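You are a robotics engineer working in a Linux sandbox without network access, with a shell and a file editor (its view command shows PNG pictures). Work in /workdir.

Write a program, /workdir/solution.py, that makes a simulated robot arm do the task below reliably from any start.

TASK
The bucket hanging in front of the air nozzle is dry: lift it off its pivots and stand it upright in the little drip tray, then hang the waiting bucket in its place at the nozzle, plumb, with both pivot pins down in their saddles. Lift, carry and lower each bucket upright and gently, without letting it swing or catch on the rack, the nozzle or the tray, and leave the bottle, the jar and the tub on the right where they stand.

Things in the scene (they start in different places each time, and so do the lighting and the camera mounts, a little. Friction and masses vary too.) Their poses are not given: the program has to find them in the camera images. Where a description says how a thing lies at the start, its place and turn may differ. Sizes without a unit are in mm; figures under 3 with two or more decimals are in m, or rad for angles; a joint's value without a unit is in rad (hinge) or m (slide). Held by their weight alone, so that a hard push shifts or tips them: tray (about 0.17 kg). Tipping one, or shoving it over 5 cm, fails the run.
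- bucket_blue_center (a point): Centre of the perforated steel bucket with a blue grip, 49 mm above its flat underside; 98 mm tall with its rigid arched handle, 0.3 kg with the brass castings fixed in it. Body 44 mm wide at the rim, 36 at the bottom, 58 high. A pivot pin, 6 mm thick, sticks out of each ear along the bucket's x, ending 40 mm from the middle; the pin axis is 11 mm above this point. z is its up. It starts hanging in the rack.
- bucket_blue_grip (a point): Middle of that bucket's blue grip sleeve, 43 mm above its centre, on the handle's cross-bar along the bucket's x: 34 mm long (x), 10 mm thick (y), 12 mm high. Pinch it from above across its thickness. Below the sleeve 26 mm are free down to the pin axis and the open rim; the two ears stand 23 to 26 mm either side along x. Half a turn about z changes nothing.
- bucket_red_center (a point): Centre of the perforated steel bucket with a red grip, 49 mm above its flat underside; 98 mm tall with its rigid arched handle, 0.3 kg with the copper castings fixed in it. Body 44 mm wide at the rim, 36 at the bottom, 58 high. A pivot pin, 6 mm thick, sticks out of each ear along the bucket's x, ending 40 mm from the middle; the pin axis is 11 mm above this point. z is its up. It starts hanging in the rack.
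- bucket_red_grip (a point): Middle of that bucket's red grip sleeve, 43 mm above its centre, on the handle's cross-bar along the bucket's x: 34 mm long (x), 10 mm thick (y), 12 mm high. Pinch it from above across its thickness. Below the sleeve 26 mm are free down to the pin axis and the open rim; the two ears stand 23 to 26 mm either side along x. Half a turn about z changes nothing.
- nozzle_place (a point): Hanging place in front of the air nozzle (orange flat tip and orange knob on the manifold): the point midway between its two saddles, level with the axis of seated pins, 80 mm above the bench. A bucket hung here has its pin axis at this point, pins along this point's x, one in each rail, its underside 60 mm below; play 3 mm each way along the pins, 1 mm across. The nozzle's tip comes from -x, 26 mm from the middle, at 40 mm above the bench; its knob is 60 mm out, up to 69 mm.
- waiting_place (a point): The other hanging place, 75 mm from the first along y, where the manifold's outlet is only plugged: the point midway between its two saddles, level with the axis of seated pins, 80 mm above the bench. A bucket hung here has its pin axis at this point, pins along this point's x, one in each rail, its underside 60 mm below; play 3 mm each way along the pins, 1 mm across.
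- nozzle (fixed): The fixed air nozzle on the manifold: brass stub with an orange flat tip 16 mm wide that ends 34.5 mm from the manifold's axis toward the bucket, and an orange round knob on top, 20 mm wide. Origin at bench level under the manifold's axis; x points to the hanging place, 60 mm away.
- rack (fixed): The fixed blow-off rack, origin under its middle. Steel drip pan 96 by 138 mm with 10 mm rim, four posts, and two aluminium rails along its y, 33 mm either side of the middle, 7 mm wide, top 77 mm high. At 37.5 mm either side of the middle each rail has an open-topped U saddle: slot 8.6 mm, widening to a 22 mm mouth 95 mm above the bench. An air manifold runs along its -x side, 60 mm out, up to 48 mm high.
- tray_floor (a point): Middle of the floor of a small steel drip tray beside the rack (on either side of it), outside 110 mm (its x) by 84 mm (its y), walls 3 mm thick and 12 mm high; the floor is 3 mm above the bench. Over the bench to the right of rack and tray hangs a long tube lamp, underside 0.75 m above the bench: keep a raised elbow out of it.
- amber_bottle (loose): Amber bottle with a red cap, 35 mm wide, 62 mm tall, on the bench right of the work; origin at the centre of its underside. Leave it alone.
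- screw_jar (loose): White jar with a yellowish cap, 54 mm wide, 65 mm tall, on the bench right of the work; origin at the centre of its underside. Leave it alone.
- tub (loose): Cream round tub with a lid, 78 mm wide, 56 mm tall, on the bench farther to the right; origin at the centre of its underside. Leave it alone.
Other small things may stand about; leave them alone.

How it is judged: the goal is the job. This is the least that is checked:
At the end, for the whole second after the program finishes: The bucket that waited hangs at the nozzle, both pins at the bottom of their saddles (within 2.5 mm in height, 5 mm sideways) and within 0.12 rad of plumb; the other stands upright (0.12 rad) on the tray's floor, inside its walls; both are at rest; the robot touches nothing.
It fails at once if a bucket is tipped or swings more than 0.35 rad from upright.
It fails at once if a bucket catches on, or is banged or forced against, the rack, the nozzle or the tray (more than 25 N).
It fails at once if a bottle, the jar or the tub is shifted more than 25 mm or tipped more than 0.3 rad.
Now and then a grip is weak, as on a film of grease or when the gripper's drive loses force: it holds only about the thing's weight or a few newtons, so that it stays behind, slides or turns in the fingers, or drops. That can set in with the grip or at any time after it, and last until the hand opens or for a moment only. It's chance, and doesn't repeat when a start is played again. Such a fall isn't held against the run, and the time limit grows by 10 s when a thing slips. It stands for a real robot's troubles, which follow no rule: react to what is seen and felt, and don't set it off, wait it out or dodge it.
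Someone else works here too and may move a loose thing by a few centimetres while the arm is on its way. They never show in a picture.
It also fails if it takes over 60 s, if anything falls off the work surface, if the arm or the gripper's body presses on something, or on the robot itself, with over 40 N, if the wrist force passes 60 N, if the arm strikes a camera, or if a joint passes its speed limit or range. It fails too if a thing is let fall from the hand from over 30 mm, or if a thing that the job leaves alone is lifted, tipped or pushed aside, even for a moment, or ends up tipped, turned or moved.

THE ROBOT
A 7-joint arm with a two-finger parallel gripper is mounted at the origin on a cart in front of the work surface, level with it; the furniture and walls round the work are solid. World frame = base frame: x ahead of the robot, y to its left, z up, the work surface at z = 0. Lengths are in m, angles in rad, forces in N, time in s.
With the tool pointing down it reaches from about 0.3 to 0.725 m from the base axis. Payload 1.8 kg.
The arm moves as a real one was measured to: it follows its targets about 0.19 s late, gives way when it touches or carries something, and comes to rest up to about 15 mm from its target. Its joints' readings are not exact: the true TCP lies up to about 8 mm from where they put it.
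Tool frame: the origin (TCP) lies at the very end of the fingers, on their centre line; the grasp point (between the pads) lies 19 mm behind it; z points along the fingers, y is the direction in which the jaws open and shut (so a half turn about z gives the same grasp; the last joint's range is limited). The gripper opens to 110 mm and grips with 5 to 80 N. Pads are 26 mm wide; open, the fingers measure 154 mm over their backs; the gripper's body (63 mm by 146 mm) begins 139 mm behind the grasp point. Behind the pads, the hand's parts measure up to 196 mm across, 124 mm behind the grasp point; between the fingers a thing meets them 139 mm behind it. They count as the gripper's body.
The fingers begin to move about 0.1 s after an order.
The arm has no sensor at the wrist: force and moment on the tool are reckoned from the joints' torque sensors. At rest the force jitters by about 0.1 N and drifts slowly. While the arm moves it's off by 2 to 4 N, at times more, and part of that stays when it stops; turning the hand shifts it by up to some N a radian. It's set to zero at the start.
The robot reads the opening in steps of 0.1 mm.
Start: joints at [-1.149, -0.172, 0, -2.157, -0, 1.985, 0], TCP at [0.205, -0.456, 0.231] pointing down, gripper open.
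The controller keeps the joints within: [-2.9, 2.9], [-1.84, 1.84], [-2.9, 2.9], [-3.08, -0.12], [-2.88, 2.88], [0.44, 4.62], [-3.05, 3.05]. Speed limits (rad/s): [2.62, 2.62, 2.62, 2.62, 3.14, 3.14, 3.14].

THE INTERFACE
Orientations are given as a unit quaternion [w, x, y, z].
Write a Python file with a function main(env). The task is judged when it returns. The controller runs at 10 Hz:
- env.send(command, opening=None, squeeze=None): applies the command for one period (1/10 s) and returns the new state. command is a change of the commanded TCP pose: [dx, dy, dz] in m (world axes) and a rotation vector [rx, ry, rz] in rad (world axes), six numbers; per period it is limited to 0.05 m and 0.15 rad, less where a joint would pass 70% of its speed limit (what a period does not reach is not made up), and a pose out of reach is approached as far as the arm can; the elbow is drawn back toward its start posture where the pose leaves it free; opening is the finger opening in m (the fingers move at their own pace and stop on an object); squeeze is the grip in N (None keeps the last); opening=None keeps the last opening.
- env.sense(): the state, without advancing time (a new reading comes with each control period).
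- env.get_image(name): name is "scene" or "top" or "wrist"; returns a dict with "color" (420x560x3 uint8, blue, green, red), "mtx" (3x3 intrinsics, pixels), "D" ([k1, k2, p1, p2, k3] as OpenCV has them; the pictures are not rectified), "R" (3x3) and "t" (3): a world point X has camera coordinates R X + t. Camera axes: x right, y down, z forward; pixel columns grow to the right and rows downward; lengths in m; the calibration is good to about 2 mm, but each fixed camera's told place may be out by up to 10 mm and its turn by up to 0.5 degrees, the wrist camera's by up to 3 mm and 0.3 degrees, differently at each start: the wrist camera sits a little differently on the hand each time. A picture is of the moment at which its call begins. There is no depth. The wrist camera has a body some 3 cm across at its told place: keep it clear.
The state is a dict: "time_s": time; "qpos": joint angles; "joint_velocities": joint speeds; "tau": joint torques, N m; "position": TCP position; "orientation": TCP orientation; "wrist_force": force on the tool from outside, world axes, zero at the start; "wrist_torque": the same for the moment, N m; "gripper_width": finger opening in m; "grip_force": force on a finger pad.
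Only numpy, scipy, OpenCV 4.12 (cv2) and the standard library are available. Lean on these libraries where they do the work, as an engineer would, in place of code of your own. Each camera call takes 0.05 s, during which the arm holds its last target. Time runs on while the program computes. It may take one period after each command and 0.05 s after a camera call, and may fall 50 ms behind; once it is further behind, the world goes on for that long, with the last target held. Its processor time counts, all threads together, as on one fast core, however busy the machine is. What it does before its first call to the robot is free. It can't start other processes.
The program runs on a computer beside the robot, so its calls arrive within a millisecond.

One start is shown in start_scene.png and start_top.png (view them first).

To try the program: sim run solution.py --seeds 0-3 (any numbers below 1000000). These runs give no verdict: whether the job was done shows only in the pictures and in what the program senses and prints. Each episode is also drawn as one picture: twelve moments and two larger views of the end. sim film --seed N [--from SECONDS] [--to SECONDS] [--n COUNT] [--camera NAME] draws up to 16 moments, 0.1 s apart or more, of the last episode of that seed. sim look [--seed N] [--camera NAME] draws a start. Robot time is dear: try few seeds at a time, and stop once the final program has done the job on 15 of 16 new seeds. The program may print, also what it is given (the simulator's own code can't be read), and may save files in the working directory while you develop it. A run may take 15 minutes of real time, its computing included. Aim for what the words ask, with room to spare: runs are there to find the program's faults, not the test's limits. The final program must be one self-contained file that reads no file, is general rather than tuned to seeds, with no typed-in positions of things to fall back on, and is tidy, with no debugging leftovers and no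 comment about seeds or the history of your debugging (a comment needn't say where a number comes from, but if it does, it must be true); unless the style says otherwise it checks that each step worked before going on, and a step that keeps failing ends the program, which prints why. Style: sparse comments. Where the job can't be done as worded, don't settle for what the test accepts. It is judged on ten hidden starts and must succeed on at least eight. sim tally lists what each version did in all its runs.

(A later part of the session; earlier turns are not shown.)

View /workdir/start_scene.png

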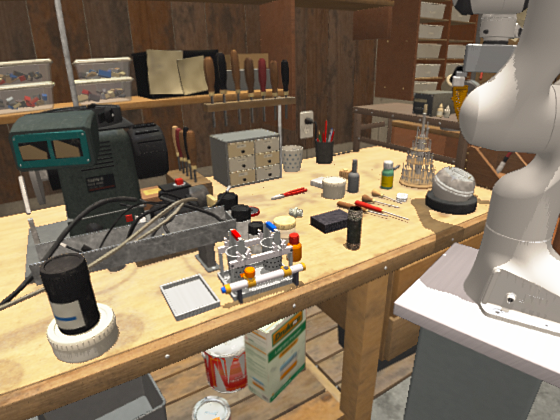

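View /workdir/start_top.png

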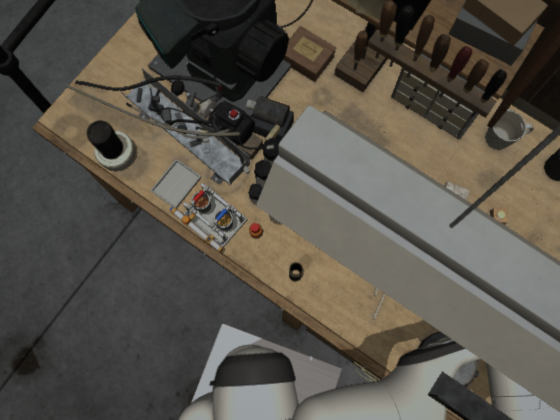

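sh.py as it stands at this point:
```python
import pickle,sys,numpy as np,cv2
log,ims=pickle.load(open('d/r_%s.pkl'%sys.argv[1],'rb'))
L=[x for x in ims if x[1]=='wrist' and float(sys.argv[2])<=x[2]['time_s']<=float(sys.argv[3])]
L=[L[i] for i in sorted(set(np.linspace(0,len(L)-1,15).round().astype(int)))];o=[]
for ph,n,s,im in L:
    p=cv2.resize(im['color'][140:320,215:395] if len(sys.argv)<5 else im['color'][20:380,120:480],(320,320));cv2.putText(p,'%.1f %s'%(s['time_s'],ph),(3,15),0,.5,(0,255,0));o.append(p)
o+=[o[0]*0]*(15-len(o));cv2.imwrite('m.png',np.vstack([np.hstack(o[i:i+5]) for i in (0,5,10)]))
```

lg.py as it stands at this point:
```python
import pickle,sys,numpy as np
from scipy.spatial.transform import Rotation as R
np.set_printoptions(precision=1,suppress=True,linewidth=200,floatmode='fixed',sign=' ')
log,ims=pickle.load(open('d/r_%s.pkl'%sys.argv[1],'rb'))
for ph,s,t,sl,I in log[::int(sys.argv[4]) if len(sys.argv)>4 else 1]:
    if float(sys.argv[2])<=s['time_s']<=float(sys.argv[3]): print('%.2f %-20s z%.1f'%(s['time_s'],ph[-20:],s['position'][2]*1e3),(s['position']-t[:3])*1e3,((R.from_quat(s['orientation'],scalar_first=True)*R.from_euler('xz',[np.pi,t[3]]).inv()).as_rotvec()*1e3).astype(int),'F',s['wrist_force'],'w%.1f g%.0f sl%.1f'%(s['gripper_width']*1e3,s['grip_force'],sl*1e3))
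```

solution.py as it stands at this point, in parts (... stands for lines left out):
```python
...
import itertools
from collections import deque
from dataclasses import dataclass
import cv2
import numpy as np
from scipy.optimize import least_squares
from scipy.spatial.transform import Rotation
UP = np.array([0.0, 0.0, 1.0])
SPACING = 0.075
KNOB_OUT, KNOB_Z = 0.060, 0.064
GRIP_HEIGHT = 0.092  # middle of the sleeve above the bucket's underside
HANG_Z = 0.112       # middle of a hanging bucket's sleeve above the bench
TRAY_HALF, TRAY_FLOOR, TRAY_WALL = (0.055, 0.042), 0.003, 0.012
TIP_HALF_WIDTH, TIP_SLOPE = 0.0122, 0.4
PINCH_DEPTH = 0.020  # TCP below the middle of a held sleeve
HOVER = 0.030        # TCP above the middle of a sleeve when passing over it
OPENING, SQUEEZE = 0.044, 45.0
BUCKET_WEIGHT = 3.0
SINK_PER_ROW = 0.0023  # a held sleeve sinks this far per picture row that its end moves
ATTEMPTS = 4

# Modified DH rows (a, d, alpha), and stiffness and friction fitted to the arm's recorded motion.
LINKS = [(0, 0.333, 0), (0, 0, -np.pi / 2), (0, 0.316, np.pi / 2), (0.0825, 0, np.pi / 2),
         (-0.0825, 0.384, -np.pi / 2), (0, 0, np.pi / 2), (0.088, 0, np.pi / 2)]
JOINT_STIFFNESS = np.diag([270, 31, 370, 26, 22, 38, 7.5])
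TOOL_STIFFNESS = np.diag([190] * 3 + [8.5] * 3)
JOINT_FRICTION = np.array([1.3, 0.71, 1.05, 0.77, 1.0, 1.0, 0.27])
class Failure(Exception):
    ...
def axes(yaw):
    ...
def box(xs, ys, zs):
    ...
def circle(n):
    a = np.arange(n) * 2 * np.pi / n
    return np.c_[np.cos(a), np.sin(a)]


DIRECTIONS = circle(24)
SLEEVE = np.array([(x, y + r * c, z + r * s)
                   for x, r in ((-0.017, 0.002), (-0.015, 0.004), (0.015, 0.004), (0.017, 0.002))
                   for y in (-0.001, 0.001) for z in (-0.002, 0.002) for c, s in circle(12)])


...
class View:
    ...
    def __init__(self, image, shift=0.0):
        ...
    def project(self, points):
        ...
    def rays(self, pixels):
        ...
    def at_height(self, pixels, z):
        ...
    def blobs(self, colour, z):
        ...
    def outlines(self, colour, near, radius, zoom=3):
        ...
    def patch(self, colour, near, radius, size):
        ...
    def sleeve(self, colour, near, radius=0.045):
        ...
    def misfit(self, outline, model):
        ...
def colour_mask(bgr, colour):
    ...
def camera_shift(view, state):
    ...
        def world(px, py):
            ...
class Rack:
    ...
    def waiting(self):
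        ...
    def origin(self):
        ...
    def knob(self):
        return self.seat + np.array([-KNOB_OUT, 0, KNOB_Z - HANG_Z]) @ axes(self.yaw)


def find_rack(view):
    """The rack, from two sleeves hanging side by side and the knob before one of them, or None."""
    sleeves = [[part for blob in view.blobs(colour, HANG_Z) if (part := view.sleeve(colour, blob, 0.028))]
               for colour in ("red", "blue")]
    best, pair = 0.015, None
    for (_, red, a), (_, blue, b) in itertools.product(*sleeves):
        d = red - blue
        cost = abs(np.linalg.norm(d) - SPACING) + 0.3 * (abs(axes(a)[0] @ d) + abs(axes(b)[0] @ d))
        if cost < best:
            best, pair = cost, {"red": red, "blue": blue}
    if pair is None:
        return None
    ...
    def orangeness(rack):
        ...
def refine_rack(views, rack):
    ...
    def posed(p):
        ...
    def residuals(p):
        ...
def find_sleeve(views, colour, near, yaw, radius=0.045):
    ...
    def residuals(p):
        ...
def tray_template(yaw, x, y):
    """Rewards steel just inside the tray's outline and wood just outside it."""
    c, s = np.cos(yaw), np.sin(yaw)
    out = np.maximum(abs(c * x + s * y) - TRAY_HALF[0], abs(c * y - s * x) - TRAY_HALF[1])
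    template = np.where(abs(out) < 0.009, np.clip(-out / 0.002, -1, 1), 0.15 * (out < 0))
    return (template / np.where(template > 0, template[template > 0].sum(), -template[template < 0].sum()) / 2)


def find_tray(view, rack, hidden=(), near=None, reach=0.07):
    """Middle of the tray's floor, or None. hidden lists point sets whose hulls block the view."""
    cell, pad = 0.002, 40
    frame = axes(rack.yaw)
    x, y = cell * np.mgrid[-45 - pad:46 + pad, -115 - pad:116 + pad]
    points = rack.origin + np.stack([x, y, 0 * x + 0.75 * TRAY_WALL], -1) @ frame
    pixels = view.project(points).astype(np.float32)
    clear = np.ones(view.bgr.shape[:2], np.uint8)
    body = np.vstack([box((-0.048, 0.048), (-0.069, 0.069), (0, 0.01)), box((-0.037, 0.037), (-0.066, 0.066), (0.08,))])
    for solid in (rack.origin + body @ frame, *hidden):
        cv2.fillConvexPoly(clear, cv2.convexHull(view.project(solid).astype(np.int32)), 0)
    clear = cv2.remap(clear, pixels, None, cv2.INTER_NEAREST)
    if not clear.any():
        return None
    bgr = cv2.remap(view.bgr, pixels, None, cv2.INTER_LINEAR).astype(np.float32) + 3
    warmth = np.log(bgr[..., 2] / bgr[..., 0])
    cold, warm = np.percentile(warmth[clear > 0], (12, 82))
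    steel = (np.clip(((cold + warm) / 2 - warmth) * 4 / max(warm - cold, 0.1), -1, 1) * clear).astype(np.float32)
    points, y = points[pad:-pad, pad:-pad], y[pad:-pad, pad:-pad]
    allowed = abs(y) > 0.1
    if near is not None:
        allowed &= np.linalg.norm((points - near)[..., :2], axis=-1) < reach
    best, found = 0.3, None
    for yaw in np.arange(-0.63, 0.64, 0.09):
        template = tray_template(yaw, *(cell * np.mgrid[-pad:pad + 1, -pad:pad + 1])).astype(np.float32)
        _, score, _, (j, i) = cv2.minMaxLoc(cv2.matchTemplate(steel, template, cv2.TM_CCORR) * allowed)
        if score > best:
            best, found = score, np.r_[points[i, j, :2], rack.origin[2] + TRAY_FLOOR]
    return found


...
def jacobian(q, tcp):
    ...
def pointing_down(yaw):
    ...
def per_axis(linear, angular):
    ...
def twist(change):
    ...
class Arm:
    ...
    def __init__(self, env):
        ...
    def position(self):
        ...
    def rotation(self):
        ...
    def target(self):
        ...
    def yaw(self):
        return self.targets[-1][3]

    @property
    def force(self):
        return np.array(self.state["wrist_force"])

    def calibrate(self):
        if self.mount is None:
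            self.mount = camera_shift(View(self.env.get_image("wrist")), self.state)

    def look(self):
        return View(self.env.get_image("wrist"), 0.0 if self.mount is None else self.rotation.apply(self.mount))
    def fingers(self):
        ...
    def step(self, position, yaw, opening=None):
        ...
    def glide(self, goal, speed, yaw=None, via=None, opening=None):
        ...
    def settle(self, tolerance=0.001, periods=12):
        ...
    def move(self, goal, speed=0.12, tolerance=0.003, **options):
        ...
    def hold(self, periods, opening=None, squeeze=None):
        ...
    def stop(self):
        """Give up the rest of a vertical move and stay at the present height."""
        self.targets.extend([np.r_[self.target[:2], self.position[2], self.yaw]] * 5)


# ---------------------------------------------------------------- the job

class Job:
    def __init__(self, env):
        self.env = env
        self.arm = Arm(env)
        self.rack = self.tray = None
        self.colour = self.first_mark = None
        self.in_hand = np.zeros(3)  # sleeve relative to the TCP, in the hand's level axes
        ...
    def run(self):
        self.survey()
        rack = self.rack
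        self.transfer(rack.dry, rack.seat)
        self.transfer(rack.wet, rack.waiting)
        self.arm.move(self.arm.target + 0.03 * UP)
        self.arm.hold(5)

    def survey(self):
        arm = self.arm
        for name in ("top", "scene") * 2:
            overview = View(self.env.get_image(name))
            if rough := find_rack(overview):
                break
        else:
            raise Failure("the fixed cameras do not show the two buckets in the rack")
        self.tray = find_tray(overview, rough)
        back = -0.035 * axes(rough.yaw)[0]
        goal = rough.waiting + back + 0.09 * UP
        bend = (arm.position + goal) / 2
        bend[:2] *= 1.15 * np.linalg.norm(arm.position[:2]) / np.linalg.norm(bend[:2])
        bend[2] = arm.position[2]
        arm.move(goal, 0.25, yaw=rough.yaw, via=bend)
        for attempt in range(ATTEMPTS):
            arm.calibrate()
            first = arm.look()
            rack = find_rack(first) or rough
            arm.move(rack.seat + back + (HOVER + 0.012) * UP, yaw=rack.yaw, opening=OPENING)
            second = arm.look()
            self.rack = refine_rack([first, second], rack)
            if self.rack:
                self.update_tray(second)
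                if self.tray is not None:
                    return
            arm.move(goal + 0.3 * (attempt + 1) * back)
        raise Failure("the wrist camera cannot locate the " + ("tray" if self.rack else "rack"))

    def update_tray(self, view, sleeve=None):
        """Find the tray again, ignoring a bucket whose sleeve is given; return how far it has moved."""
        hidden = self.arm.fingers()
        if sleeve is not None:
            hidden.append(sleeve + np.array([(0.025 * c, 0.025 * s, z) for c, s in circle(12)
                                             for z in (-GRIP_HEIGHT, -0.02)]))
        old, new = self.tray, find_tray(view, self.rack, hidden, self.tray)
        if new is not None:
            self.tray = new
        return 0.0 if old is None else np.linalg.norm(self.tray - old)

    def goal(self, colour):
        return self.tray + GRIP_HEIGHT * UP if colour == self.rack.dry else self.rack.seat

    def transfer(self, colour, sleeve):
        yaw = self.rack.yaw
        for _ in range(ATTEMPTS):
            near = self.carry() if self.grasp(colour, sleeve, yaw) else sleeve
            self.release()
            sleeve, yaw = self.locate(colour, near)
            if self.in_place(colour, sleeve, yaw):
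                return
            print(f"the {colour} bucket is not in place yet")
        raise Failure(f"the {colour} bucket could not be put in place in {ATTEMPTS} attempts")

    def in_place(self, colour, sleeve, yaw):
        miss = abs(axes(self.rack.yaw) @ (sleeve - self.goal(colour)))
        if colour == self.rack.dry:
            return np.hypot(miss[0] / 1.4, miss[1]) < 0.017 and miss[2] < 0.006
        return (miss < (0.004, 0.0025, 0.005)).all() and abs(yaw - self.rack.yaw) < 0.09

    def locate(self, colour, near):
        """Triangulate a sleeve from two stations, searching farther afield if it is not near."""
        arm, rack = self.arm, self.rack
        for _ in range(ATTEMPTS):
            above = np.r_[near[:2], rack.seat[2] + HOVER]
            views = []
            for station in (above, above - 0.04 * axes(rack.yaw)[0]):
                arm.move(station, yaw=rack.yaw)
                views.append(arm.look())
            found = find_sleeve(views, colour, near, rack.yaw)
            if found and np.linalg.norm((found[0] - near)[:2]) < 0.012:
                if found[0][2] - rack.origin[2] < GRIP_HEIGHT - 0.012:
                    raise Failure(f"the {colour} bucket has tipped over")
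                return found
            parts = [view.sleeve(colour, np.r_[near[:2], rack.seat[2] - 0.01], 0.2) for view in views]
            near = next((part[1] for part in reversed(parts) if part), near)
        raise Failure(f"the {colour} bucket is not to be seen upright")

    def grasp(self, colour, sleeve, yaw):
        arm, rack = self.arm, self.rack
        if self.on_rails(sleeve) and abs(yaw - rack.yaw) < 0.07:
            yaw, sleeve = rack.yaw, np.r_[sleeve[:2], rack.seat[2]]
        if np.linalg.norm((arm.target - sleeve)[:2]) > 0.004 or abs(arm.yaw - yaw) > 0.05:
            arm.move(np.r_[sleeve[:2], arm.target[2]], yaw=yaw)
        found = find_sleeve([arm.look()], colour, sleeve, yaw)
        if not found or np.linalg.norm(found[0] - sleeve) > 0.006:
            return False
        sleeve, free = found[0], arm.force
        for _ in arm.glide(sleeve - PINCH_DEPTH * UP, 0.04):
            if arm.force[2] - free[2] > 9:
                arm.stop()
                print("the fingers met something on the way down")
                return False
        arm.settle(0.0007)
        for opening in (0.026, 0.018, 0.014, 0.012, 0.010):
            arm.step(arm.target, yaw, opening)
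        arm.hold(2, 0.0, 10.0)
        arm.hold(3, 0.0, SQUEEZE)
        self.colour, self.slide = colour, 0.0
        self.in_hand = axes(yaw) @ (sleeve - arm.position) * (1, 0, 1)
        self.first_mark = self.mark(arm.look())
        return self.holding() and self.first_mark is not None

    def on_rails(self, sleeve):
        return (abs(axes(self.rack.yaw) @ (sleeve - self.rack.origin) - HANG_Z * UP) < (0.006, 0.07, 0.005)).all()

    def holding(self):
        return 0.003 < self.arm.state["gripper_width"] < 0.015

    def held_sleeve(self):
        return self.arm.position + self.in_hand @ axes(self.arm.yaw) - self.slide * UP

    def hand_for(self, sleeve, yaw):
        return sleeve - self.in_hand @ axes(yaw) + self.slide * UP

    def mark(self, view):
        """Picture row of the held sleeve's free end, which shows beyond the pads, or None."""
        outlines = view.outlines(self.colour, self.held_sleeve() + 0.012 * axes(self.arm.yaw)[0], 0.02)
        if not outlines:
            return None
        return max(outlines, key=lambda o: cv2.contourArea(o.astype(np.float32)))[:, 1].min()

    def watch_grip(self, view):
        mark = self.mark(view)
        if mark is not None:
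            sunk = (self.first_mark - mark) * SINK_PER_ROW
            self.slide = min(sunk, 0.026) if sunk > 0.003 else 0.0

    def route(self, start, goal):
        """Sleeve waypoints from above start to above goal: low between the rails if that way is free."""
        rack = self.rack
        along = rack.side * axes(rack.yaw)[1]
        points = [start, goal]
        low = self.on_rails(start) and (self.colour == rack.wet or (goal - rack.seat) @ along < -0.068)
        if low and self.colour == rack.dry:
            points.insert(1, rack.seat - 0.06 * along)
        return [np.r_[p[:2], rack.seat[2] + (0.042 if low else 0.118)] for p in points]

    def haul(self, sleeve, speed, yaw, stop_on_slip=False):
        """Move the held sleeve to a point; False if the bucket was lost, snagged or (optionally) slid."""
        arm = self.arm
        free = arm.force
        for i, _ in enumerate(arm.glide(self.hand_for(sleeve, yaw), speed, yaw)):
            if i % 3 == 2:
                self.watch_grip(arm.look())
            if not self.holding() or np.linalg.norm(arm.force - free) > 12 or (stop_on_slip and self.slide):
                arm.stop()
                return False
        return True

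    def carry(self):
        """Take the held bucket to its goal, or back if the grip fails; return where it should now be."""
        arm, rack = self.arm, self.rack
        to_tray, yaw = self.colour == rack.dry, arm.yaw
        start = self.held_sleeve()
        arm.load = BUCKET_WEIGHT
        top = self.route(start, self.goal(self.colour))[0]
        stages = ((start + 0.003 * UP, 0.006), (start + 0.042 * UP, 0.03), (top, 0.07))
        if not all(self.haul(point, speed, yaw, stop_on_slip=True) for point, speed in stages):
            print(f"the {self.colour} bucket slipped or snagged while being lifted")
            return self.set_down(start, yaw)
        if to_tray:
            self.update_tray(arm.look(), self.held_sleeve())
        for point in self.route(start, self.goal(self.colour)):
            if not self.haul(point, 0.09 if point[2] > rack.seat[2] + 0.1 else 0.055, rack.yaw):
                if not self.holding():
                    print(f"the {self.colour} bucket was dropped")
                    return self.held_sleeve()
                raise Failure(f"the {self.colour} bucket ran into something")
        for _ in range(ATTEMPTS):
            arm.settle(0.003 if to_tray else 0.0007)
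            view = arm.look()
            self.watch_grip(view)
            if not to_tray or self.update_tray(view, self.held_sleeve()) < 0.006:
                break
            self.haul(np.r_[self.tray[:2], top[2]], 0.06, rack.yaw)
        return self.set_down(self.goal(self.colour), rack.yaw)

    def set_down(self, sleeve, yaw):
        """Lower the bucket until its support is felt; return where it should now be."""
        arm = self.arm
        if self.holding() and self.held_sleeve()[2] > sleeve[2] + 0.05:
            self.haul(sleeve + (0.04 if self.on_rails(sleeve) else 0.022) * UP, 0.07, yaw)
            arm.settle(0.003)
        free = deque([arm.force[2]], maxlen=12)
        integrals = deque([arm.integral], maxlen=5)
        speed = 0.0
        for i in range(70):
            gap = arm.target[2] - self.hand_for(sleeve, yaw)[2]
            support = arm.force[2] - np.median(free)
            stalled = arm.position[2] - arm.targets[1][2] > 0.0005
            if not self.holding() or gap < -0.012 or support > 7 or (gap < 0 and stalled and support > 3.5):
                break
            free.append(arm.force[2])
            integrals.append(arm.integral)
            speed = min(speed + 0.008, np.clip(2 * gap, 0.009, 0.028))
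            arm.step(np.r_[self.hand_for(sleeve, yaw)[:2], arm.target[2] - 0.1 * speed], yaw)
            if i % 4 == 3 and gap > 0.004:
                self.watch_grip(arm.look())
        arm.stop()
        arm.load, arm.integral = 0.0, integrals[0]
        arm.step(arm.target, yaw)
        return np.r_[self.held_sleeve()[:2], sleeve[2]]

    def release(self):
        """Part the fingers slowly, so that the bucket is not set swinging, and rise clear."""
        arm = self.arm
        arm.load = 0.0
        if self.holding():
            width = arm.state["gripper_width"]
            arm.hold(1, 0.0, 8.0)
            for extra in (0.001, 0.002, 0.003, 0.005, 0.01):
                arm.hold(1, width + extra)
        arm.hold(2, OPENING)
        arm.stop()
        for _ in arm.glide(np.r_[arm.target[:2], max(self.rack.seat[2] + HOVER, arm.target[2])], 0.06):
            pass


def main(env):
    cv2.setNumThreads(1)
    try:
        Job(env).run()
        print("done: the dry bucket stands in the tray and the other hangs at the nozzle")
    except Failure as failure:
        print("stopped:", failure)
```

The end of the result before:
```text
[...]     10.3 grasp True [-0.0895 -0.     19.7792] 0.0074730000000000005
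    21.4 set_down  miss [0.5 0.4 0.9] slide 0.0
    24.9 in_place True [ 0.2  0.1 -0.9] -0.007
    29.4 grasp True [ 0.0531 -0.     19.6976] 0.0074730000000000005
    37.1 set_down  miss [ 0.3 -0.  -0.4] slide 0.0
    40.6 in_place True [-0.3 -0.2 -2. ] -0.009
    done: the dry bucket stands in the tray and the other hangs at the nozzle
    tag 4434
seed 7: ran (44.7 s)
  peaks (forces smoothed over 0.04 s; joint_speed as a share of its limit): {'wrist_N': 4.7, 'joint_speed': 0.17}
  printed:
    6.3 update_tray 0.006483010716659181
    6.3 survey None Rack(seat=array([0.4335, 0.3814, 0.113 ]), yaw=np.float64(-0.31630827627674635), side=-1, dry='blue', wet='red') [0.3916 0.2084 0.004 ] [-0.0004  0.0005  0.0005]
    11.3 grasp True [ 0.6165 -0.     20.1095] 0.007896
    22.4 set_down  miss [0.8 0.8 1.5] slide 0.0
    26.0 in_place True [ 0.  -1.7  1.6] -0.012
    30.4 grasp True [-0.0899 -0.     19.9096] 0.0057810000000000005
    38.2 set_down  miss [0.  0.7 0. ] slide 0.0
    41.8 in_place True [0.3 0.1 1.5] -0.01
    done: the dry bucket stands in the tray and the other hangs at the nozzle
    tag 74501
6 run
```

```bash
cd /workdir; python3 sh.py 61759 15.5 25 w; cp m.png m0.png; python3 sh.py 61759 29 45; python3 lg.py 61759 17 22 2;python3 lg.py 61759 28.8 35 2
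```

View /workdir/m0.png

View /workdir/m.png

```text
17.10 carry/settle         z213.5 [ 0.3 -1.6 -0.2] [-2  0  1] F [-0.0 -0.2 -4.6] w5.8 g45 sl0.0
17.35 carry/set_down/haul  z213.6 [-0.2 -0.8 -0.2] [-2  0  1] F [-0.5  0.1 -4.2] w5.8 g45 sl0.0
17.60 carry/set_down/haul  z206.9 [-0.3 -1.2 -2.5] [-6  3  0] F [ 0.5 -0.1 -3.3] w5.8 g45 sl0.0
17.80 carry/set_down/haul  z196.2 [ 0.7 -0.4 -1.7] [-4  1  0] F [-1.0  0.7 -2.7] w5.8 g45 sl0.0
18.05 carry/set_down/haul  z178.5 [ 0.1 -0.6 -3.0] [-5  2  0] F [ 0.6  0.3 -2.8] w5.8 g45 sl0.0
18.30 carry/set_down/haul  z158.3 [ 0.4 -0.4 -3.9] [-3  0  0] F [-0.2  1.6 -3.7] w5.8 g45 sl0.0
18.50 carry/set_down/haul  z142.8 [ 0.1 -0.6  0.3] [-4  0  0] F [ 0.1  1.6 -3.7] w5.8 g45 sl0.0
18.75 carry/set_down/haul  z124.6 [-0.1 -0.5  0.3] [-3  0 -1] F [-0.2  1.3 -4.1] w5.8 g45 sl0.0
19.00 carry/set_down/haul  z110.7 [-0.1 -0.4  0.6] [-3  0 -1] F [-0.3  1.7 -3.9] w5.8 g45 sl0.0
19.20 arry/set_down/settle z104.9 [ 0.0 -0.4  3.0] [-3  0 -1] F [-0.3  1.7 -4.4] w5.8 g45 sl0.0
19.40 arry/set_down/settle z103.7 [ 0.3 -0.2  3.0] [-3  0 -1] F [ 0.3  1.2 -3.6] w5.8 g45 sl0.0
19.60 carry/set_down       z102.8 [ 0.3 -0.3  2.0] [-2 -1 -1] F [-0.4  1.5 -3.3] w5.8 g45 sl0.0
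19.80 carry/set_down       z99.2 [ 0.3 -0.4  0.8] [-2 -2 -1] F [ 0.2  1.2 -3.4] w5.8 g45 sl0.0
20.05 carry/set_down       z92.1 [ 0.1 -0.5 -1.0] [-3 -1 -1] F [-0.0  0.7 -5.2] w5.8 g45 sl0.0
20.25 carry/set_down       z88.3 [ 0.3 -0.2  0.2] [-3 -2  0] F [-0.3  0.9 -4.9] w5.8 g45 sl0.0
20.50 carry/set_down       z85.1 [ 0.4 -0.4  0.4] [-3 -2 -1] F [ 0.3  0.7 -4.3] w5.8 g45 sl0.0
20.70 carry/set_down       z83.3 [ 0.4 -0.3  0.7] [-3 -2 -1] F [ 0.4  0.4 -4.4] w5.8 g45 sl0.0
20.90 carry/set_down       z81.6 [ 0.3 -0.3  0.8] [-2 -2 -1] F [-0.5 -0.4 -1.7] w5.8 g45 sl0.0
21.10 carry/set_down       z81.6 [ 0.5 -0.3  2.6] [-2 -2 -1] F [-0.3  0.4 -1.2] w5.8 g45 sl0.0
21.30 carry/set_down       z81.5 [ 0.8 -0.1 -0.0] [-1 -3 -1] F [-0.9  0.2  0.7] w5.8 g45 sl0.0
21.50 release/hold         z81.5 [ 0.8 -0.1 -0.0] [-1 -3 -1] F [-0.6  0.4 -0.1] w8.9 g8 sl0.0
21.70 release/hold         z81.5 [ 0.9 -0.2 -0.0] [-2 -4 -1] F [-0.6  0.3  0.2] w8.9 g8 sl0.0
21.90 release/hold         z81.5 [ 0.9 -0.2 -0.0] [-2 -4 -1] F [-0.4  0.1 -0.5] w10.6 g0 sl0.0
28.85 grasp                z96.2 [ 0.1  0.1  0.7] [ 0  0  1] F [ 1.3 -0.1  1.0] w19.5 g0 sl0.0
29.05 grasp                z95.9 [ 0.0  0.1  0.4] [ 0  0  1] F [ 1.1  0.1  0.7] w12.3 g0 sl0.0
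29.25 grasp/hold           z95.8 [ 0.0  0.1  0.3] [ 0  0  1] F [ 1.1 -0.3  0.8] w8.5 g10 sl0.0
29.45 grasp/hold           z95.8 [ 0.0  0.1  0.3] [ 0  0  1] F [ 1.0 -0.3  1.0] w5.8 g45 sl0.0
29.70 carry/haul           z95.8 [ 0.0  0.1  0.3] [ 0  0  1] F [ 1.0 -0.3  0.9] w5.8 g45 sl0.0
29.90 carry/haul           z95.9 [ 0.1  0.1  0.2] [ 0  0  1] F [ 0.4 -0.6 -0.2] w5.8 g45 sl0.0
30.15 carry/haul           z96.2 [ 0.2  0.2 -0.9] [ 1  0  1] F [ 0.9 -0.3 -2.7] w5.8 g45 sl0.0
30.40 carry/haul           z98.8 [ 1.2  1.1  0.3] [ 4 -4  1] F [ 0.0  0.1 -2.5] w5.8 g45 sl0.0
30.60 carry/haul           z100.3 [ 1.2  1.0  0.8] [ 3 -3  1] F [-0.2  0.0 -3.3] w5.8 g45 sl0.0
30.85 carry/haul           z104.9 [ 1.4  1.4  0.9] [ 2 -2  1] F [ 0.4  0.1 -4.1] w5.8 g45 sl0.0
31.10 carry/haul           z113.9 [ 0.5  1.1  2.2] [ 2 -1  1] F [ 0.4  0.4 -3.2] w5.8 g45 sl0.0
31.30 carry/haul           z121.3 [ 0.0  0.8  0.8] [ 3 -1  1] F [ 0.6  0.9 -3.4] w5.8 g45 sl0.0
31.55 carry/haul           z129.3 [-0.3  0.5  0.3] [ 3  0  1] F [ 0.6  1.3 -4.7] w6.6 g28 sl0.0
31.80 carry/set_down       z134.9 [-0.3  0.4  3.0] [ 3  0  1] F [ 0.4  1.6 -3.0] w5.8 g45 sl5.4
32.00 carry/set_down       z132.4 [-1.4 -0.8  1.2] [ 0  2  0] F [-0.8  1.0 -3.3] w5.8 g45 sl5.4
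32.25 carry/set_down       z121.0 [-2.6 -2.2 -6.2] [-1  4  0] F [-0.1  1.2 -3.3] w5.8 g45 sl4.6
32.45 carry/set_down       z118.4 [-1.6 -1.2 -3.2] [ 0  3  0] F [-1.1  0.3 -2.8] w5.8 g45 sl4.6
32.70 carry/set_down       z114.3 [-0.6 -0.3 -1.7] [ 0  2  0] F [-0.8  0.6 -2.7] w5.8 g45 sl4.6
32.90 carry/set_down       z110.3 [-0.2 -0.2 -0.3] [ 0  2  0] F [ 0.1  1.1 -2.7] w5.8 g45 sl4.6
33.15 carry/set_down       z106.8 [-0.1  0.1 -0.1] [ 0  2  0] F [-0.7  0.4 -2.6] w5.8 g45 sl5.4
33.35 carry/set_down       z105.2 [-0.1  0.1  0.5] [ 0  1  0] F [-0.8  0.3 -2.1] w5.8 g45 sl5.4
33.55 carry/set_down       z103.6 [ 0.0  0.0  0.6] [ 0  1  0] F [-1.2  0.9 -2.8] w5.8 g45 sl5.4
33.75 carry/set_down       z101.4 [-0.1  0.0  0.3] [ 0  1  0] F [-0.4  0.0 -2.0] w5.8 g45 sl5.4
33.95 carry/set_down       z100.7 [-0.1  0.2  1.4] [ 0  0  0] F [-0.8 -0.4 -0.2] w5.8 g45 sl5.4
34.15 carry/set_down       z100.6 [-0.0  0.4  3.1] [ 0  0  0] F [-1.3 -0.5  1.6] w5.8 g45 sl5.4
34.35 release/hold         z100.5 [ 0.0  0.7 -0.1] [ 1  0  0] F [-0.6 -0.4  3.5] w8.9 g8 sl5.4
34.55 release/hold         z100.5 [ 0.0  0.6 -0.1] [ 1  0  0] F [-0.5 -0.2  3.4] w8.9 g8 sl5.4
34.75 release/hold         z100.5 [ 0.0  0.6 -0.1] [ 1  0  0] F [-0.5 -0.2  3.4] w8.9 g7 sl5.4
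34.95 release/hold         z100.4 [ 0.3  0.2 -0.2] [ 0  0  0] F [ 0.5 -0.3 -0.3] w15.1 g0 sl5.4
```

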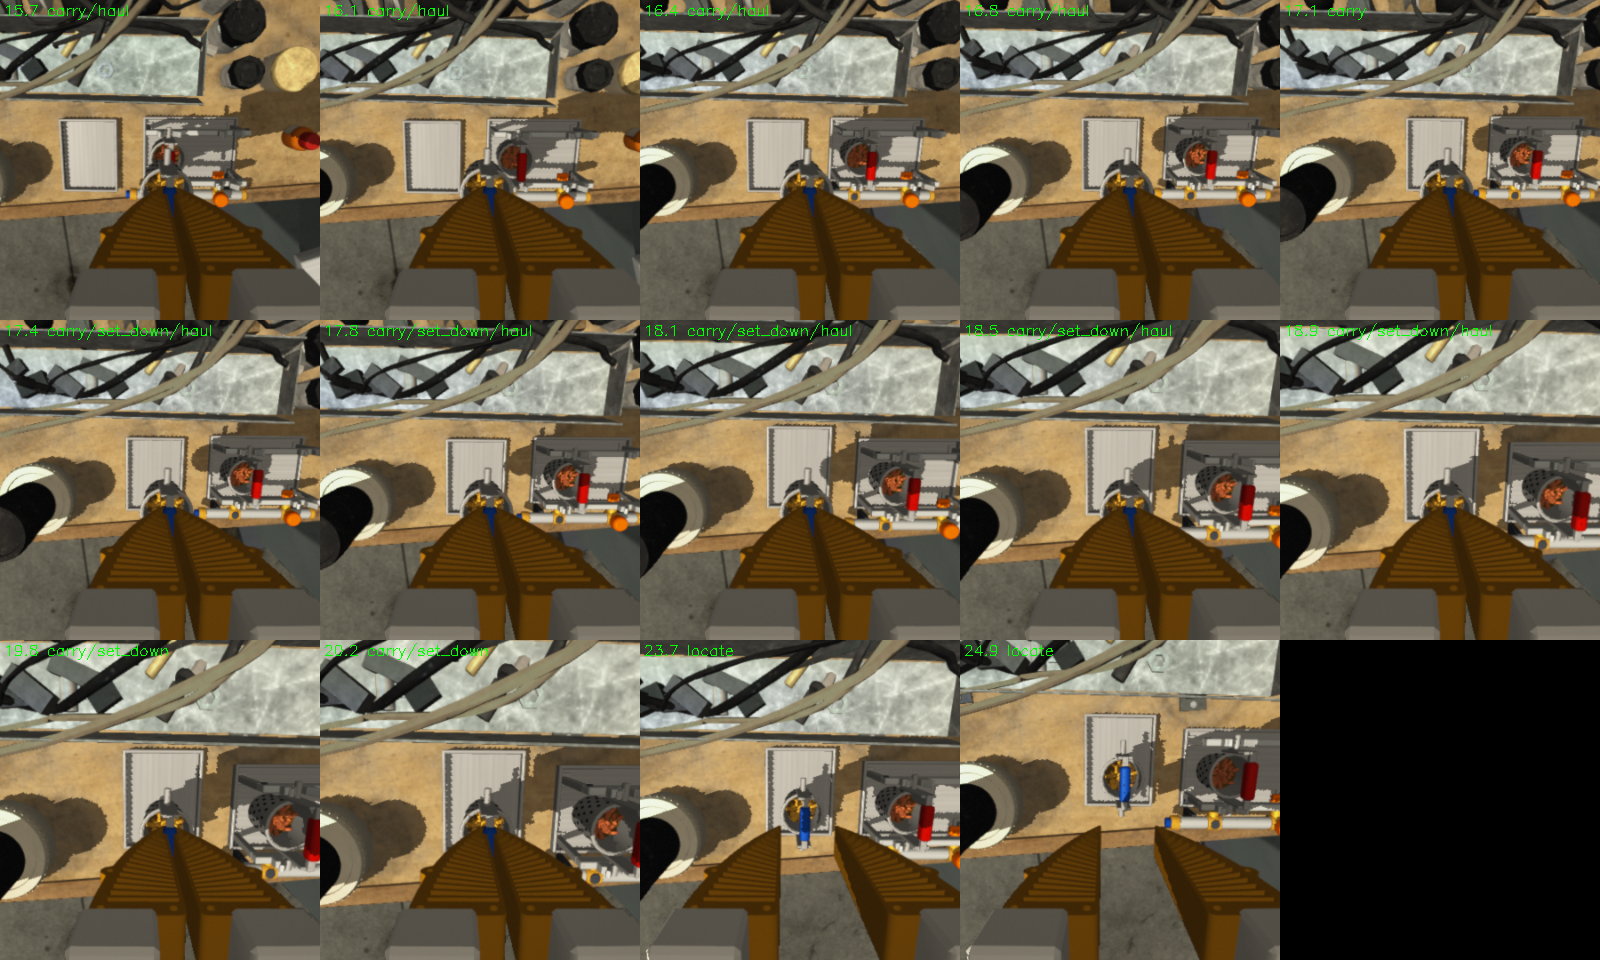

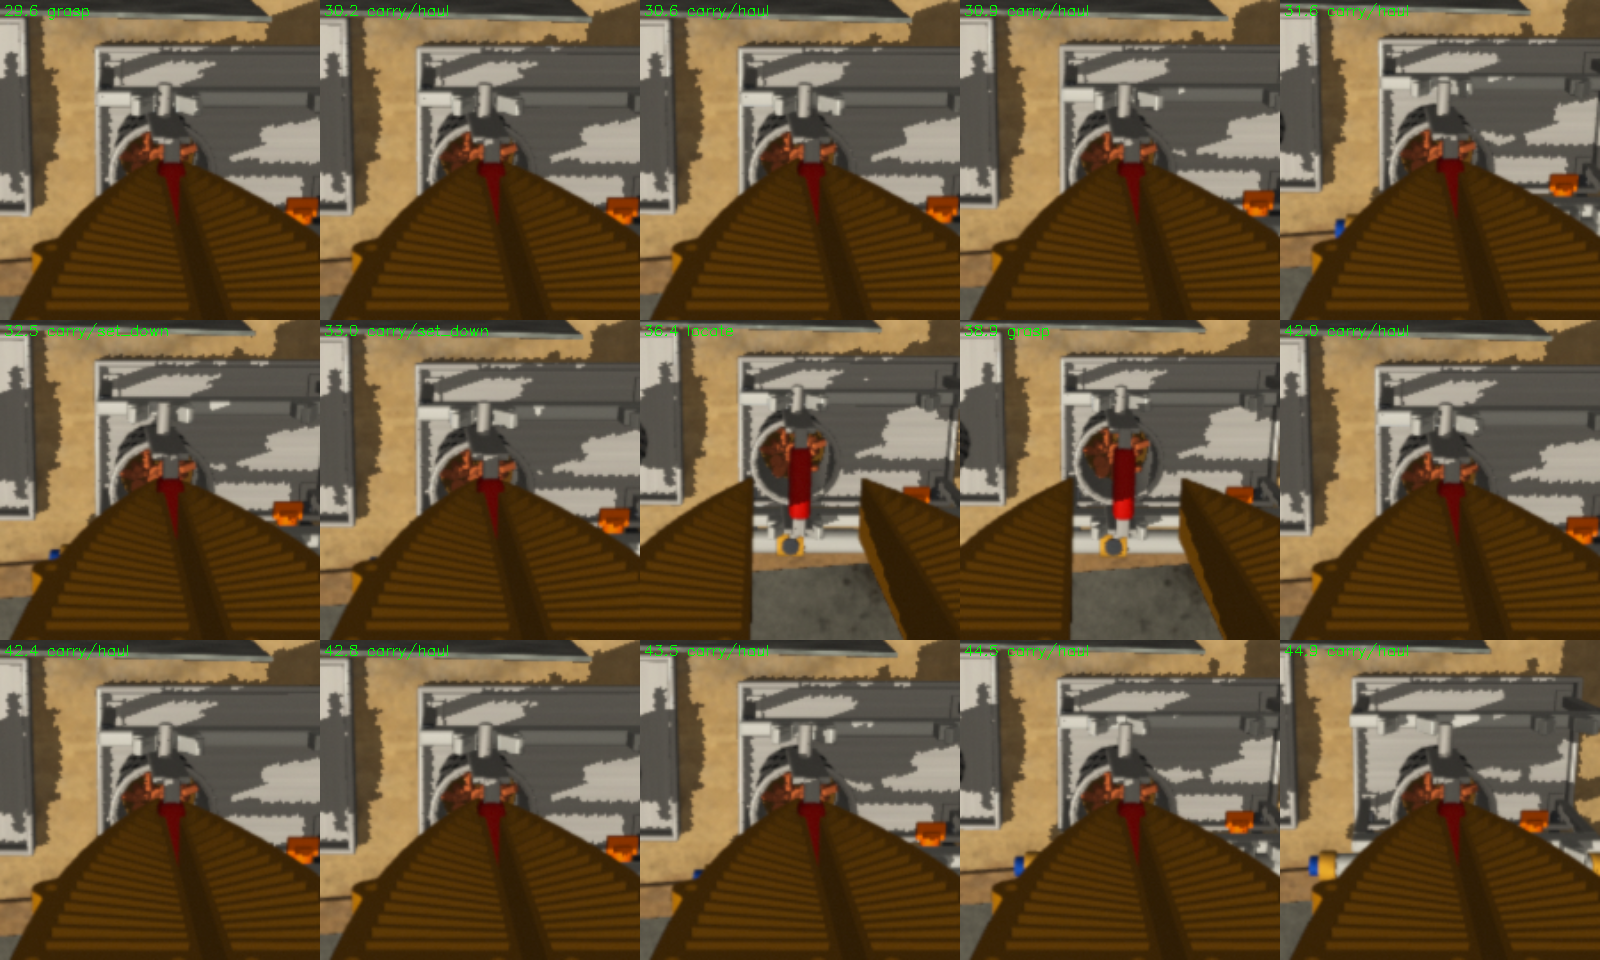

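```bash
cd /workdir; python3 - <<'E'
s=open('solution.py').read()
a=s.index('class Job:');b=s.index('def main(env)')
survey=s[s.index('    def survey(self)'):s.index('    def update_tray')]
s=s[:a]+'''class Grip:
    """A bucket in the fingers, watched for sliding."""

    def __init__(self, arm, colour, sleeve):
        self.arm, self.colour = arm, colour
        self.offset = axes(arm.yaw) @ (sleeve - arm.position) * (1, 0, 1)
        self.slide, self.slips = 0.0, 0
        self.weak_since = None
        self.first_mark = self.mark(arm.look())

    @property
    def sleeve(self):
        return self.arm.position + self.offset @ axes(self.arm.yaw) - self.slide * UP

    def hand_for(self, sleeve, yaw):
        return sleeve - self.offset @ axes(yaw) + self.slide * UP

    def mark(self, view):
        """Picture row of the sleeve's end, which shows beyond the pads, or None."""
        outlines = view.outlines(self.colour, self.sleeve + 0.012 * axes(self.arm.yaw)[0], 0.02)
        if not outlines:
            return None
        return max(outlines, key=lambda o: cv2.contourArea(o.astype(np.float32)))[:, 1].min()

    def watch(self, view):
        mark = self.mark(view)
        if mark is None or self.first_mark is None:
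            return
        sunk = np.clip((self.first_mark - mark) * SINK_PER_ROW, 0.0, 0.026)
        if abs(sunk - self.slide) > 0.0025:
            self.slips += 1 if sunk > self.slide else -1
            self.slide = sunk

    def failing(self):
        """Whether the bucket has slid far, keeps sliding, or is no longer squeezed."""
        now = self.arm.state["time_s"]
        self.weak_since = None if self.arm.squeezing else self.weak_since or now
        return self.slide > 0.011 or self.slips > 1 or now - (self.weak_since or now) > 0.15


class Job:
    def __init__(self, env):
        self.env = env
        self.arm = Arm(env)
        self.rack = self.tray = self.grip = None

    def run(self):
        self.survey()
        self.transfer(self.rack.dry, self.rack.seat)
        self.transfer(self.rack.wet, self.rack.waiting)
        self.wait_until_still()

'''+survey+'''    def update_tray(self, view, sleeve=None):
        """Find the tray again, ignoring the bucket whose sleeve is given."""
        hidden = self.arm.fingers() + ([] if sleeve is None else [sleeve + BUCKET])
        found = find_tray(view, self.rack, hidden, self.tray)
        if found is not None:
            self.tray = found

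    def goal(self, colour):
        return self.tray + GRIP_HEIGHT * UP if colour == self.rack.dry else self.rack.seat

    def transfer(self, colour, sleeve):
        yaw = self.rack.yaw
        for _ in range(ATTEMPTS):
            expected = self.carry() if self.grasp(colour, sleeve, yaw) else sleeve
            self.release()
            sleeve, yaw = self.locate(colour, expected)
            if self.in_place(colour, sleeve, yaw):
                return
            print(f"the {colour} bucket is not in place yet")
        raise Failure(f"the {colour} bucket could not be put in place in {ATTEMPTS} attempts")

    def in_place(self, colour, sleeve, yaw):
        miss = abs(axes(self.rack.yaw) @ (sleeve - self.goal(colour)))
        if colour == self.rack.dry:
            return np.hypot(miss[0] / 1.4, miss[1]) < 0.017 and miss[2] < 0.006
        return (miss < (0.004, 0.0025, 0.005)).all() and abs(yaw - self.rack.yaw) < 0.09

    def locate(self, colour, expected):
        """Confirm a sleeve where it is expected, or else search for it and triangulate it."""
        arm, rack = self.arm, self.rack
        arm.settle(0.003)
        view = arm.look()
        found = find_sleeve([view], colour, expected, rack.yaw)
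        if not found or np.linalg.norm(found[0] - expected) > 0.003:
            view, found = self.search(colour, np.r_[arm.target[:2], rack.seat[2] - 0.01])
        if colour == rack.dry:
            self.update_tray(view, found[0])
        return found

    def search(self, colour, near):
        arm, rack = self.arm, self.rack
        height = max(arm.target[2], rack.seat[2] + HOVER + 0.02)
        for _ in range(3):
            views = []
            for back in (0.02, 0.06):
                arm.move(np.r_[near[:2], height] - back * axes(rack.yaw)[0], yaw=rack.yaw)
                views.append(arm.look())
            for z in (HANG_Z - 0.01, HANG_Z + 0.03, 0.025):
                found = find_sleeve(views, colour, np.r_[near[:2], rack.origin[2] + z], rack.yaw, 0.13)
                if found and found[0][2] - rack.origin[2] < GRIP_HEIGHT - 0.015:
                    raise Failure(f"the {colour} bucket has tipped over")
                if found:
                    return views[-1], found
            near = near - 0.02 * axes(rack.yaw)[0]
        raise Failure(f"the {colour} bucket cannot be found")

    def grasp(self, colour, sleeve, yaw):
        arm, rack = self.arm, self.rack
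        if rack.bears(sleeve) and abs(yaw - rack.yaw) < 0.07:
            yaw, sleeve = rack.yaw, np.r_[sleeve[:2], rack.seat[2]]
        above = np.r_[sleeve[:2], max(sleeve[2], rack.seat[2]) + HOVER]
        if np.linalg.norm(arm.target - above) > 0.004 or abs(arm.yaw - yaw) > 0.01:
            arm.move(above, yaw=yaw)
        found = find_sleeve([arm.look()], colour, sleeve, yaw)
        if not found or np.linalg.norm(found[0] - sleeve) > 0.008:
            return False
        sleeve, free = found[0], arm.force
        for _ in arm.glide(sleeve - PINCH_DEPTH * UP, 0.04, yaw):
            if arm.force[2] - free[2] > 9:
                arm.stop()
                print("the fingers met something on the way down")
                return False
        arm.settle(0.001)
        for opening in (0.026, 0.018, 0.014, 0.012, 0.010):
            arm.step(arm.target, yaw, opening)
        arm.hold(2, 0.0, 10.0)
        arm.hold(3, 0.0, SQUEEZE)
        if not (arm.holding and arm.squeezing):
            print(f"no firm grip on the {colour} bucket")
            return False
        self.grip = Grip(arm, colour, sleeve)
        return True

    def carry(self):
        """Take the held bucket to its goal, or back if the grip fails; return where it should now be."""
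        arm, rack, grip = self.arm, self.rack, self.grip
        colour, start, yaw = grip.colour, grip.sleeve, arm.yaw
        outward = (rack.seat - rack.waiting) / SPACING
        # Stay low, between the rails, unless the other bucket is in the way.
        low = rack.bears(start) and (self.goal(colour) - rack.seat) @ outward >= 0
        height = rack.seat[2] + (LOW_LIFT if low else HIGH_LIFT)
        clear = rack.clear_of_horns(start)
        arm.load = BUCKET_WEIGHT
        for point, speed in ((start + 0.003 * UP, 0.006), (clear + 0.003 * UP, 0.015),
                             (clear + LOW_LIFT * UP, 0.03), (np.r_[clear[:2], height], 0.07)):
            if not self.haul(point, speed, yaw, until=grip.failing):
                print(f"the {colour} bucket slipped or snagged while being lifted")
                self.set_down(clear, yaw)
                return clear
        way_out = [rack.seat + 0.06 * outward] if low and colour == rack.dry else []
        for _ in range(ATTEMPTS):
            goal = self.goal(colour)

            def goal_moved():
                return np.linalg.norm(self.goal(colour) - goal) > 0.007

            if not all(self.haul(np.r_[p[:2], height], 0.055 if low else 0.1, rack.yaw) for p in way_out + [goal]):
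                if arm.holding:
                    raise Failure(f"the {colour} bucket ran into something")
                print(f"the {colour} bucket was dropped")
                return goal
            if self.set_down(goal, rack.yaw, until=goal_moved):
                return goal
            print("the tray has moved")
            way_out, height = [], max(arm.target[2] - PINCH_DEPTH * -1 - grip.slide, goal[2] + 0.025)
            self.haul(np.r_[goal[:2], height], 0.04, rack.yaw)
        raise Failure("the tray keeps moving")

    def watch(self):
        view = self.arm.look()
        self.grip.watch(view)
        if self.grip.colour == self.rack.dry:
            self.update_tray(view, self.grip.sleeve)

    def haul(self, sleeve, speed, yaw, until=bool):
        """Move the held sleeve to a point; False if the bucket is lost or snags, or until() comes true."""
        arm = self.arm
        free, goal = arm.force, self.grip.hand_for(sleeve, yaw)
        if np.linalg.norm(goal - arm.target) < 0.001 and yaw == arm.yaw:
            return True
        for i, _ in enumerate(arm.glide(goal, speed, yaw)):
            if not arm.holding or np.linalg.norm(arm.force - free) > 12:
                arm.stop()
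                return False
            if i % 3 == 2:
                self.watch()
            if until():
                return False
        return True

    def set_down(self, sleeve, yaw, until=bool):
        """Lower the bucket until its support is felt; False if until() comes true first."""
        arm, grip = self.arm, self.grip
        into_rack = self.rack.bears(sleeve)
        if arm.holding and grip.sleeve[2] > sleeve[2] + 0.05:
            self.haul(sleeve + (LOW_LIFT if into_rack else 0.022) * UP, 0.075, yaw, until)
        if arm.holding and not until():
            arm.settle(0.0008 if into_rack else 0.004, periods=3 if grip.failing() else 10)
        forces, integrals = deque([arm.force[2]], maxlen=12), deque([arm.integral], maxlen=5)
        speed = 0.0
        for i in itertools.count():
            hand = grip.hand_for(sleeve, yaw)
            gap, support = arm.target[2] - hand[2], arm.force[2] - np.median(forces)
            stalled = arm.position[2] > arm.targets[1][2] + 0.0005
            if not arm.holding or gap < -0.012 or support > 7 or (gap < 0 and stalled and support > 3.5):
                break
            if until():
                return False
            forces.append(arm.force[2])
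            integrals.append(arm.integral)
            speed = min(speed + 0.008, np.clip(2 * gap, 0.009, 0.028))
            arm.step(np.r_[hand[:2], arm.target[2] - 0.1 * speed], yaw)
            if i % 4 == 0 and gap > 0.004:
                self.watch()
        arm.stop()
        arm.load, arm.integral = 0.0, integrals[0]  # forget what wound up against the support
        arm.step(arm.target, yaw)
        return True

    def release(self):
        """Part the fingers slowly, so that the bucket is not set swinging, and rise clear."""
        arm = self.arm
        arm.load = 0.0
        if arm.holding:
            arm.hold(1, 0.0, 8.0)
            for opening in (0.0095, 0.0105, 0.0115, 0.013, 0.018):
                arm.hold(1, opening)
        arm.hold(2, OPENING)
        arm.stop()
        for _ in arm.glide(np.r_[arm.target[:2], max(self.rack.seat[2] + HOVER, arm.target[2])], 0.06):
            pass

    def wait_until_still(self):
        arm, rack = self.arm, self.rack
        seen = deque(maxlen=4)
        for _ in range(20):
            arm.hold(1)
            if found := find_sleeve([arm.look()], rack.wet, rack.seat, rack.yaw):
                seen.append(found[0] @ axes(rack.yaw)[1])
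            if len(seen) == 4 and np.ptp(seen) < 0.0003:
                return
        raise Failure("the bucket at the nozzle does not come to rest")


'''+s[b:]
def rep(a,b):
    global s
    assert a in s,a; s=s.replace(a,b)
rep("- PINCH_DEPTH * -1","+ PINCH_DEPTH")
rep("until=bool","until=lambda: False")
rep("OPENING, SQUEEZE = 0.044, 45.0","LOW_LIFT = 0.042     # takes the pins and ears over the saddles\nHIGH_LIFT = 0.118    # takes a bucket over the other one\nOPENING, SQUEEZE = 0.044, 40.0")
rep('''for c, s in circle(12)])
''','''for c, s in circle(12)])
BUCKET = np.array([(0.025 * c, 0.025 * s, z) for c, s in circle(12) for z in (-GRIP_HEIGHT, -0.02)])
''')
rep('''KNOB_Z - HANG_Z]) @ axes(self.yaw)
''','''KNOB_Z - HANG_Z]) @ axes(self.yaw)

    def bears(self, sleeve):
        """Whether a bucket with its sleeve here has its pins on the rails."""
        return (abs(axes(self.yaw) @ (sleeve - self.origin) - HANG_Z * UP) < (0.006, 0.07, 0.005)).all()

    def clear_of_horns(self, sleeve):
        """The nearest point from which pins can rise without meeting a saddle's flared mouth from below."""
        y = axes(self.yaw)[1]
        for place in (self.seat, self.waiting):
            aside = (sleeve - place) @ y
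            if self.bears(sleeve) and 0.008 < abs(aside) < 0.022:
                return sleeve + (np.copysign(0.022, aside) - aside) * y
        return sleeve
''')
rep('''    def calibrate(self):''','''    @property
    def holding(self):
        return 0.003 < self.state["gripper_width"] < 0.015

    @property
    def squeezing(self):
        return self.state["grip_force"] > 0.4 * SQUEEZE

    def calibrate(self):''')
rep("def find_tray(view, rack, hidden=(), near=None, reach=0.07)","def find_tray(view, rack, hidden=(), near=None)");rep("axis=-1) < reach","axis=-1) < 0.07")
open('solution.py','w').write(s)

s=open('wrap.txt').read()
rep("j.slide,","j.grip.slide if j.grip else 0,")
rep("self.in_hand*1e3, ","")
rep("self.held_sleeve()","self.grip.sleeve");rep("self.slide)","round(float(self.grip.slide),4))")
rep("J['j'] = self; r = f(self, *a, **k); x = ''","J['j'] = self; old = self.tray; r = f(self, *a, **k); x = ''\n            if name == 'update_tray': r = round(float(np.linalg.norm(self.tray-old)),4) if old is not None else None")
rep("x = (self.rack, self.tray, self.arm.mount)","x = (self.rack.seat, self.rack.side, self.rack.dry, self.tray, self.arm.mount)")
rep("'update_tray'): trace","'update_tray', 'wait_until_still'): trace")
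rep("st = env.send(c, **k); j = J['j']","j = J['j']; k = fault(j, phase(), k); st = env.send(c, **k)")
rep("print('tag', tag)","print('tag', tag, 'weak', [(round(s['time_s'],1), round(s['grip_force'])) for p,s,*_ in log if 'carry' in p and s['grip_force']<35][:8])")
s+="def fault(j, ph, k): return k\n"
open('wrap.txt','w').write(s)
E
cat > tt.py <<'E'
from solution import *
import pickle,glob,time
np.set_printoptions(precision=0,suppress=True,linewidth=250)
for f in sorted(glob.glob('d/r_*')):
    log,ims=pickle.load(open(f,'rb'))
    class Env:
        cur=ims[0]
        def sense(s):return s.cur[2]
        def get_image(s,n):return s.cur[3]
    e=Env();j=Job(e)
    def look(x): e.cur=x;j.arm.state=x[2];return j.arm.look()
    V=[look(x) for x in ims if x[0]=='survey' and x[1]=='wrist'];j.rack=refine_rack(V,find_rack(V[0]));j.update_tray(V[1]);t0=j.tray;o=[]
    for x in ims:
        if 'carry' in x[0] and x[2]['time_s']<24:
            v=look(x);t=find_tray(v,j.rack,j.arm.fingers()+[j.arm.position+.02*UP+BUCKET],t0);o.append('None' if t is None else '%d'%round(np.linalg.norm(t-t0)*1e3))
    print(f,' '.join(o))
E
python3 tt.py
```

```text
d/r_23766.pkl 0 0 0 0 0 0 0 0 0 0 0 0 3 3 3 3 3 3 2 2 4 4 4 4
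d/r_4434.pkl 2 2 2 2 0 0 0 0 0 0 0 0 0 0 2 2 2 2 2 2 2 2 2 2 0 0
d/r_61759.pkl 0 0 0 0 0 0 0 2 2 2 2 2 2 2 2 2 4 4 4 4 4 20 18 18 18 18
d/r_657.pkl 2 2 2 2 2 2 0 2 0 2 2 0 0 0 0 2 0 2 2 3 3 4 4 4
d/r_6840.pkl 2 0 0 0 0 0 0 0 2 2 2 2 4 4 4 4 3 2
d/r_74501.pkl 3 3 3 2 0 0 0 0 0 0 0 0 0 0 0 0 0 0 0 2 2 2 3 3 3
d/r_89781.pkl 2 2 2 2 0 0 0 0 3 3 3 3 3 3 3 2 4 4 4 4 4 2 2 2 2
d/r_91686.pkl 2 2 2 2 2 2 2 2 2 2 2 2 2 2 2 2
```

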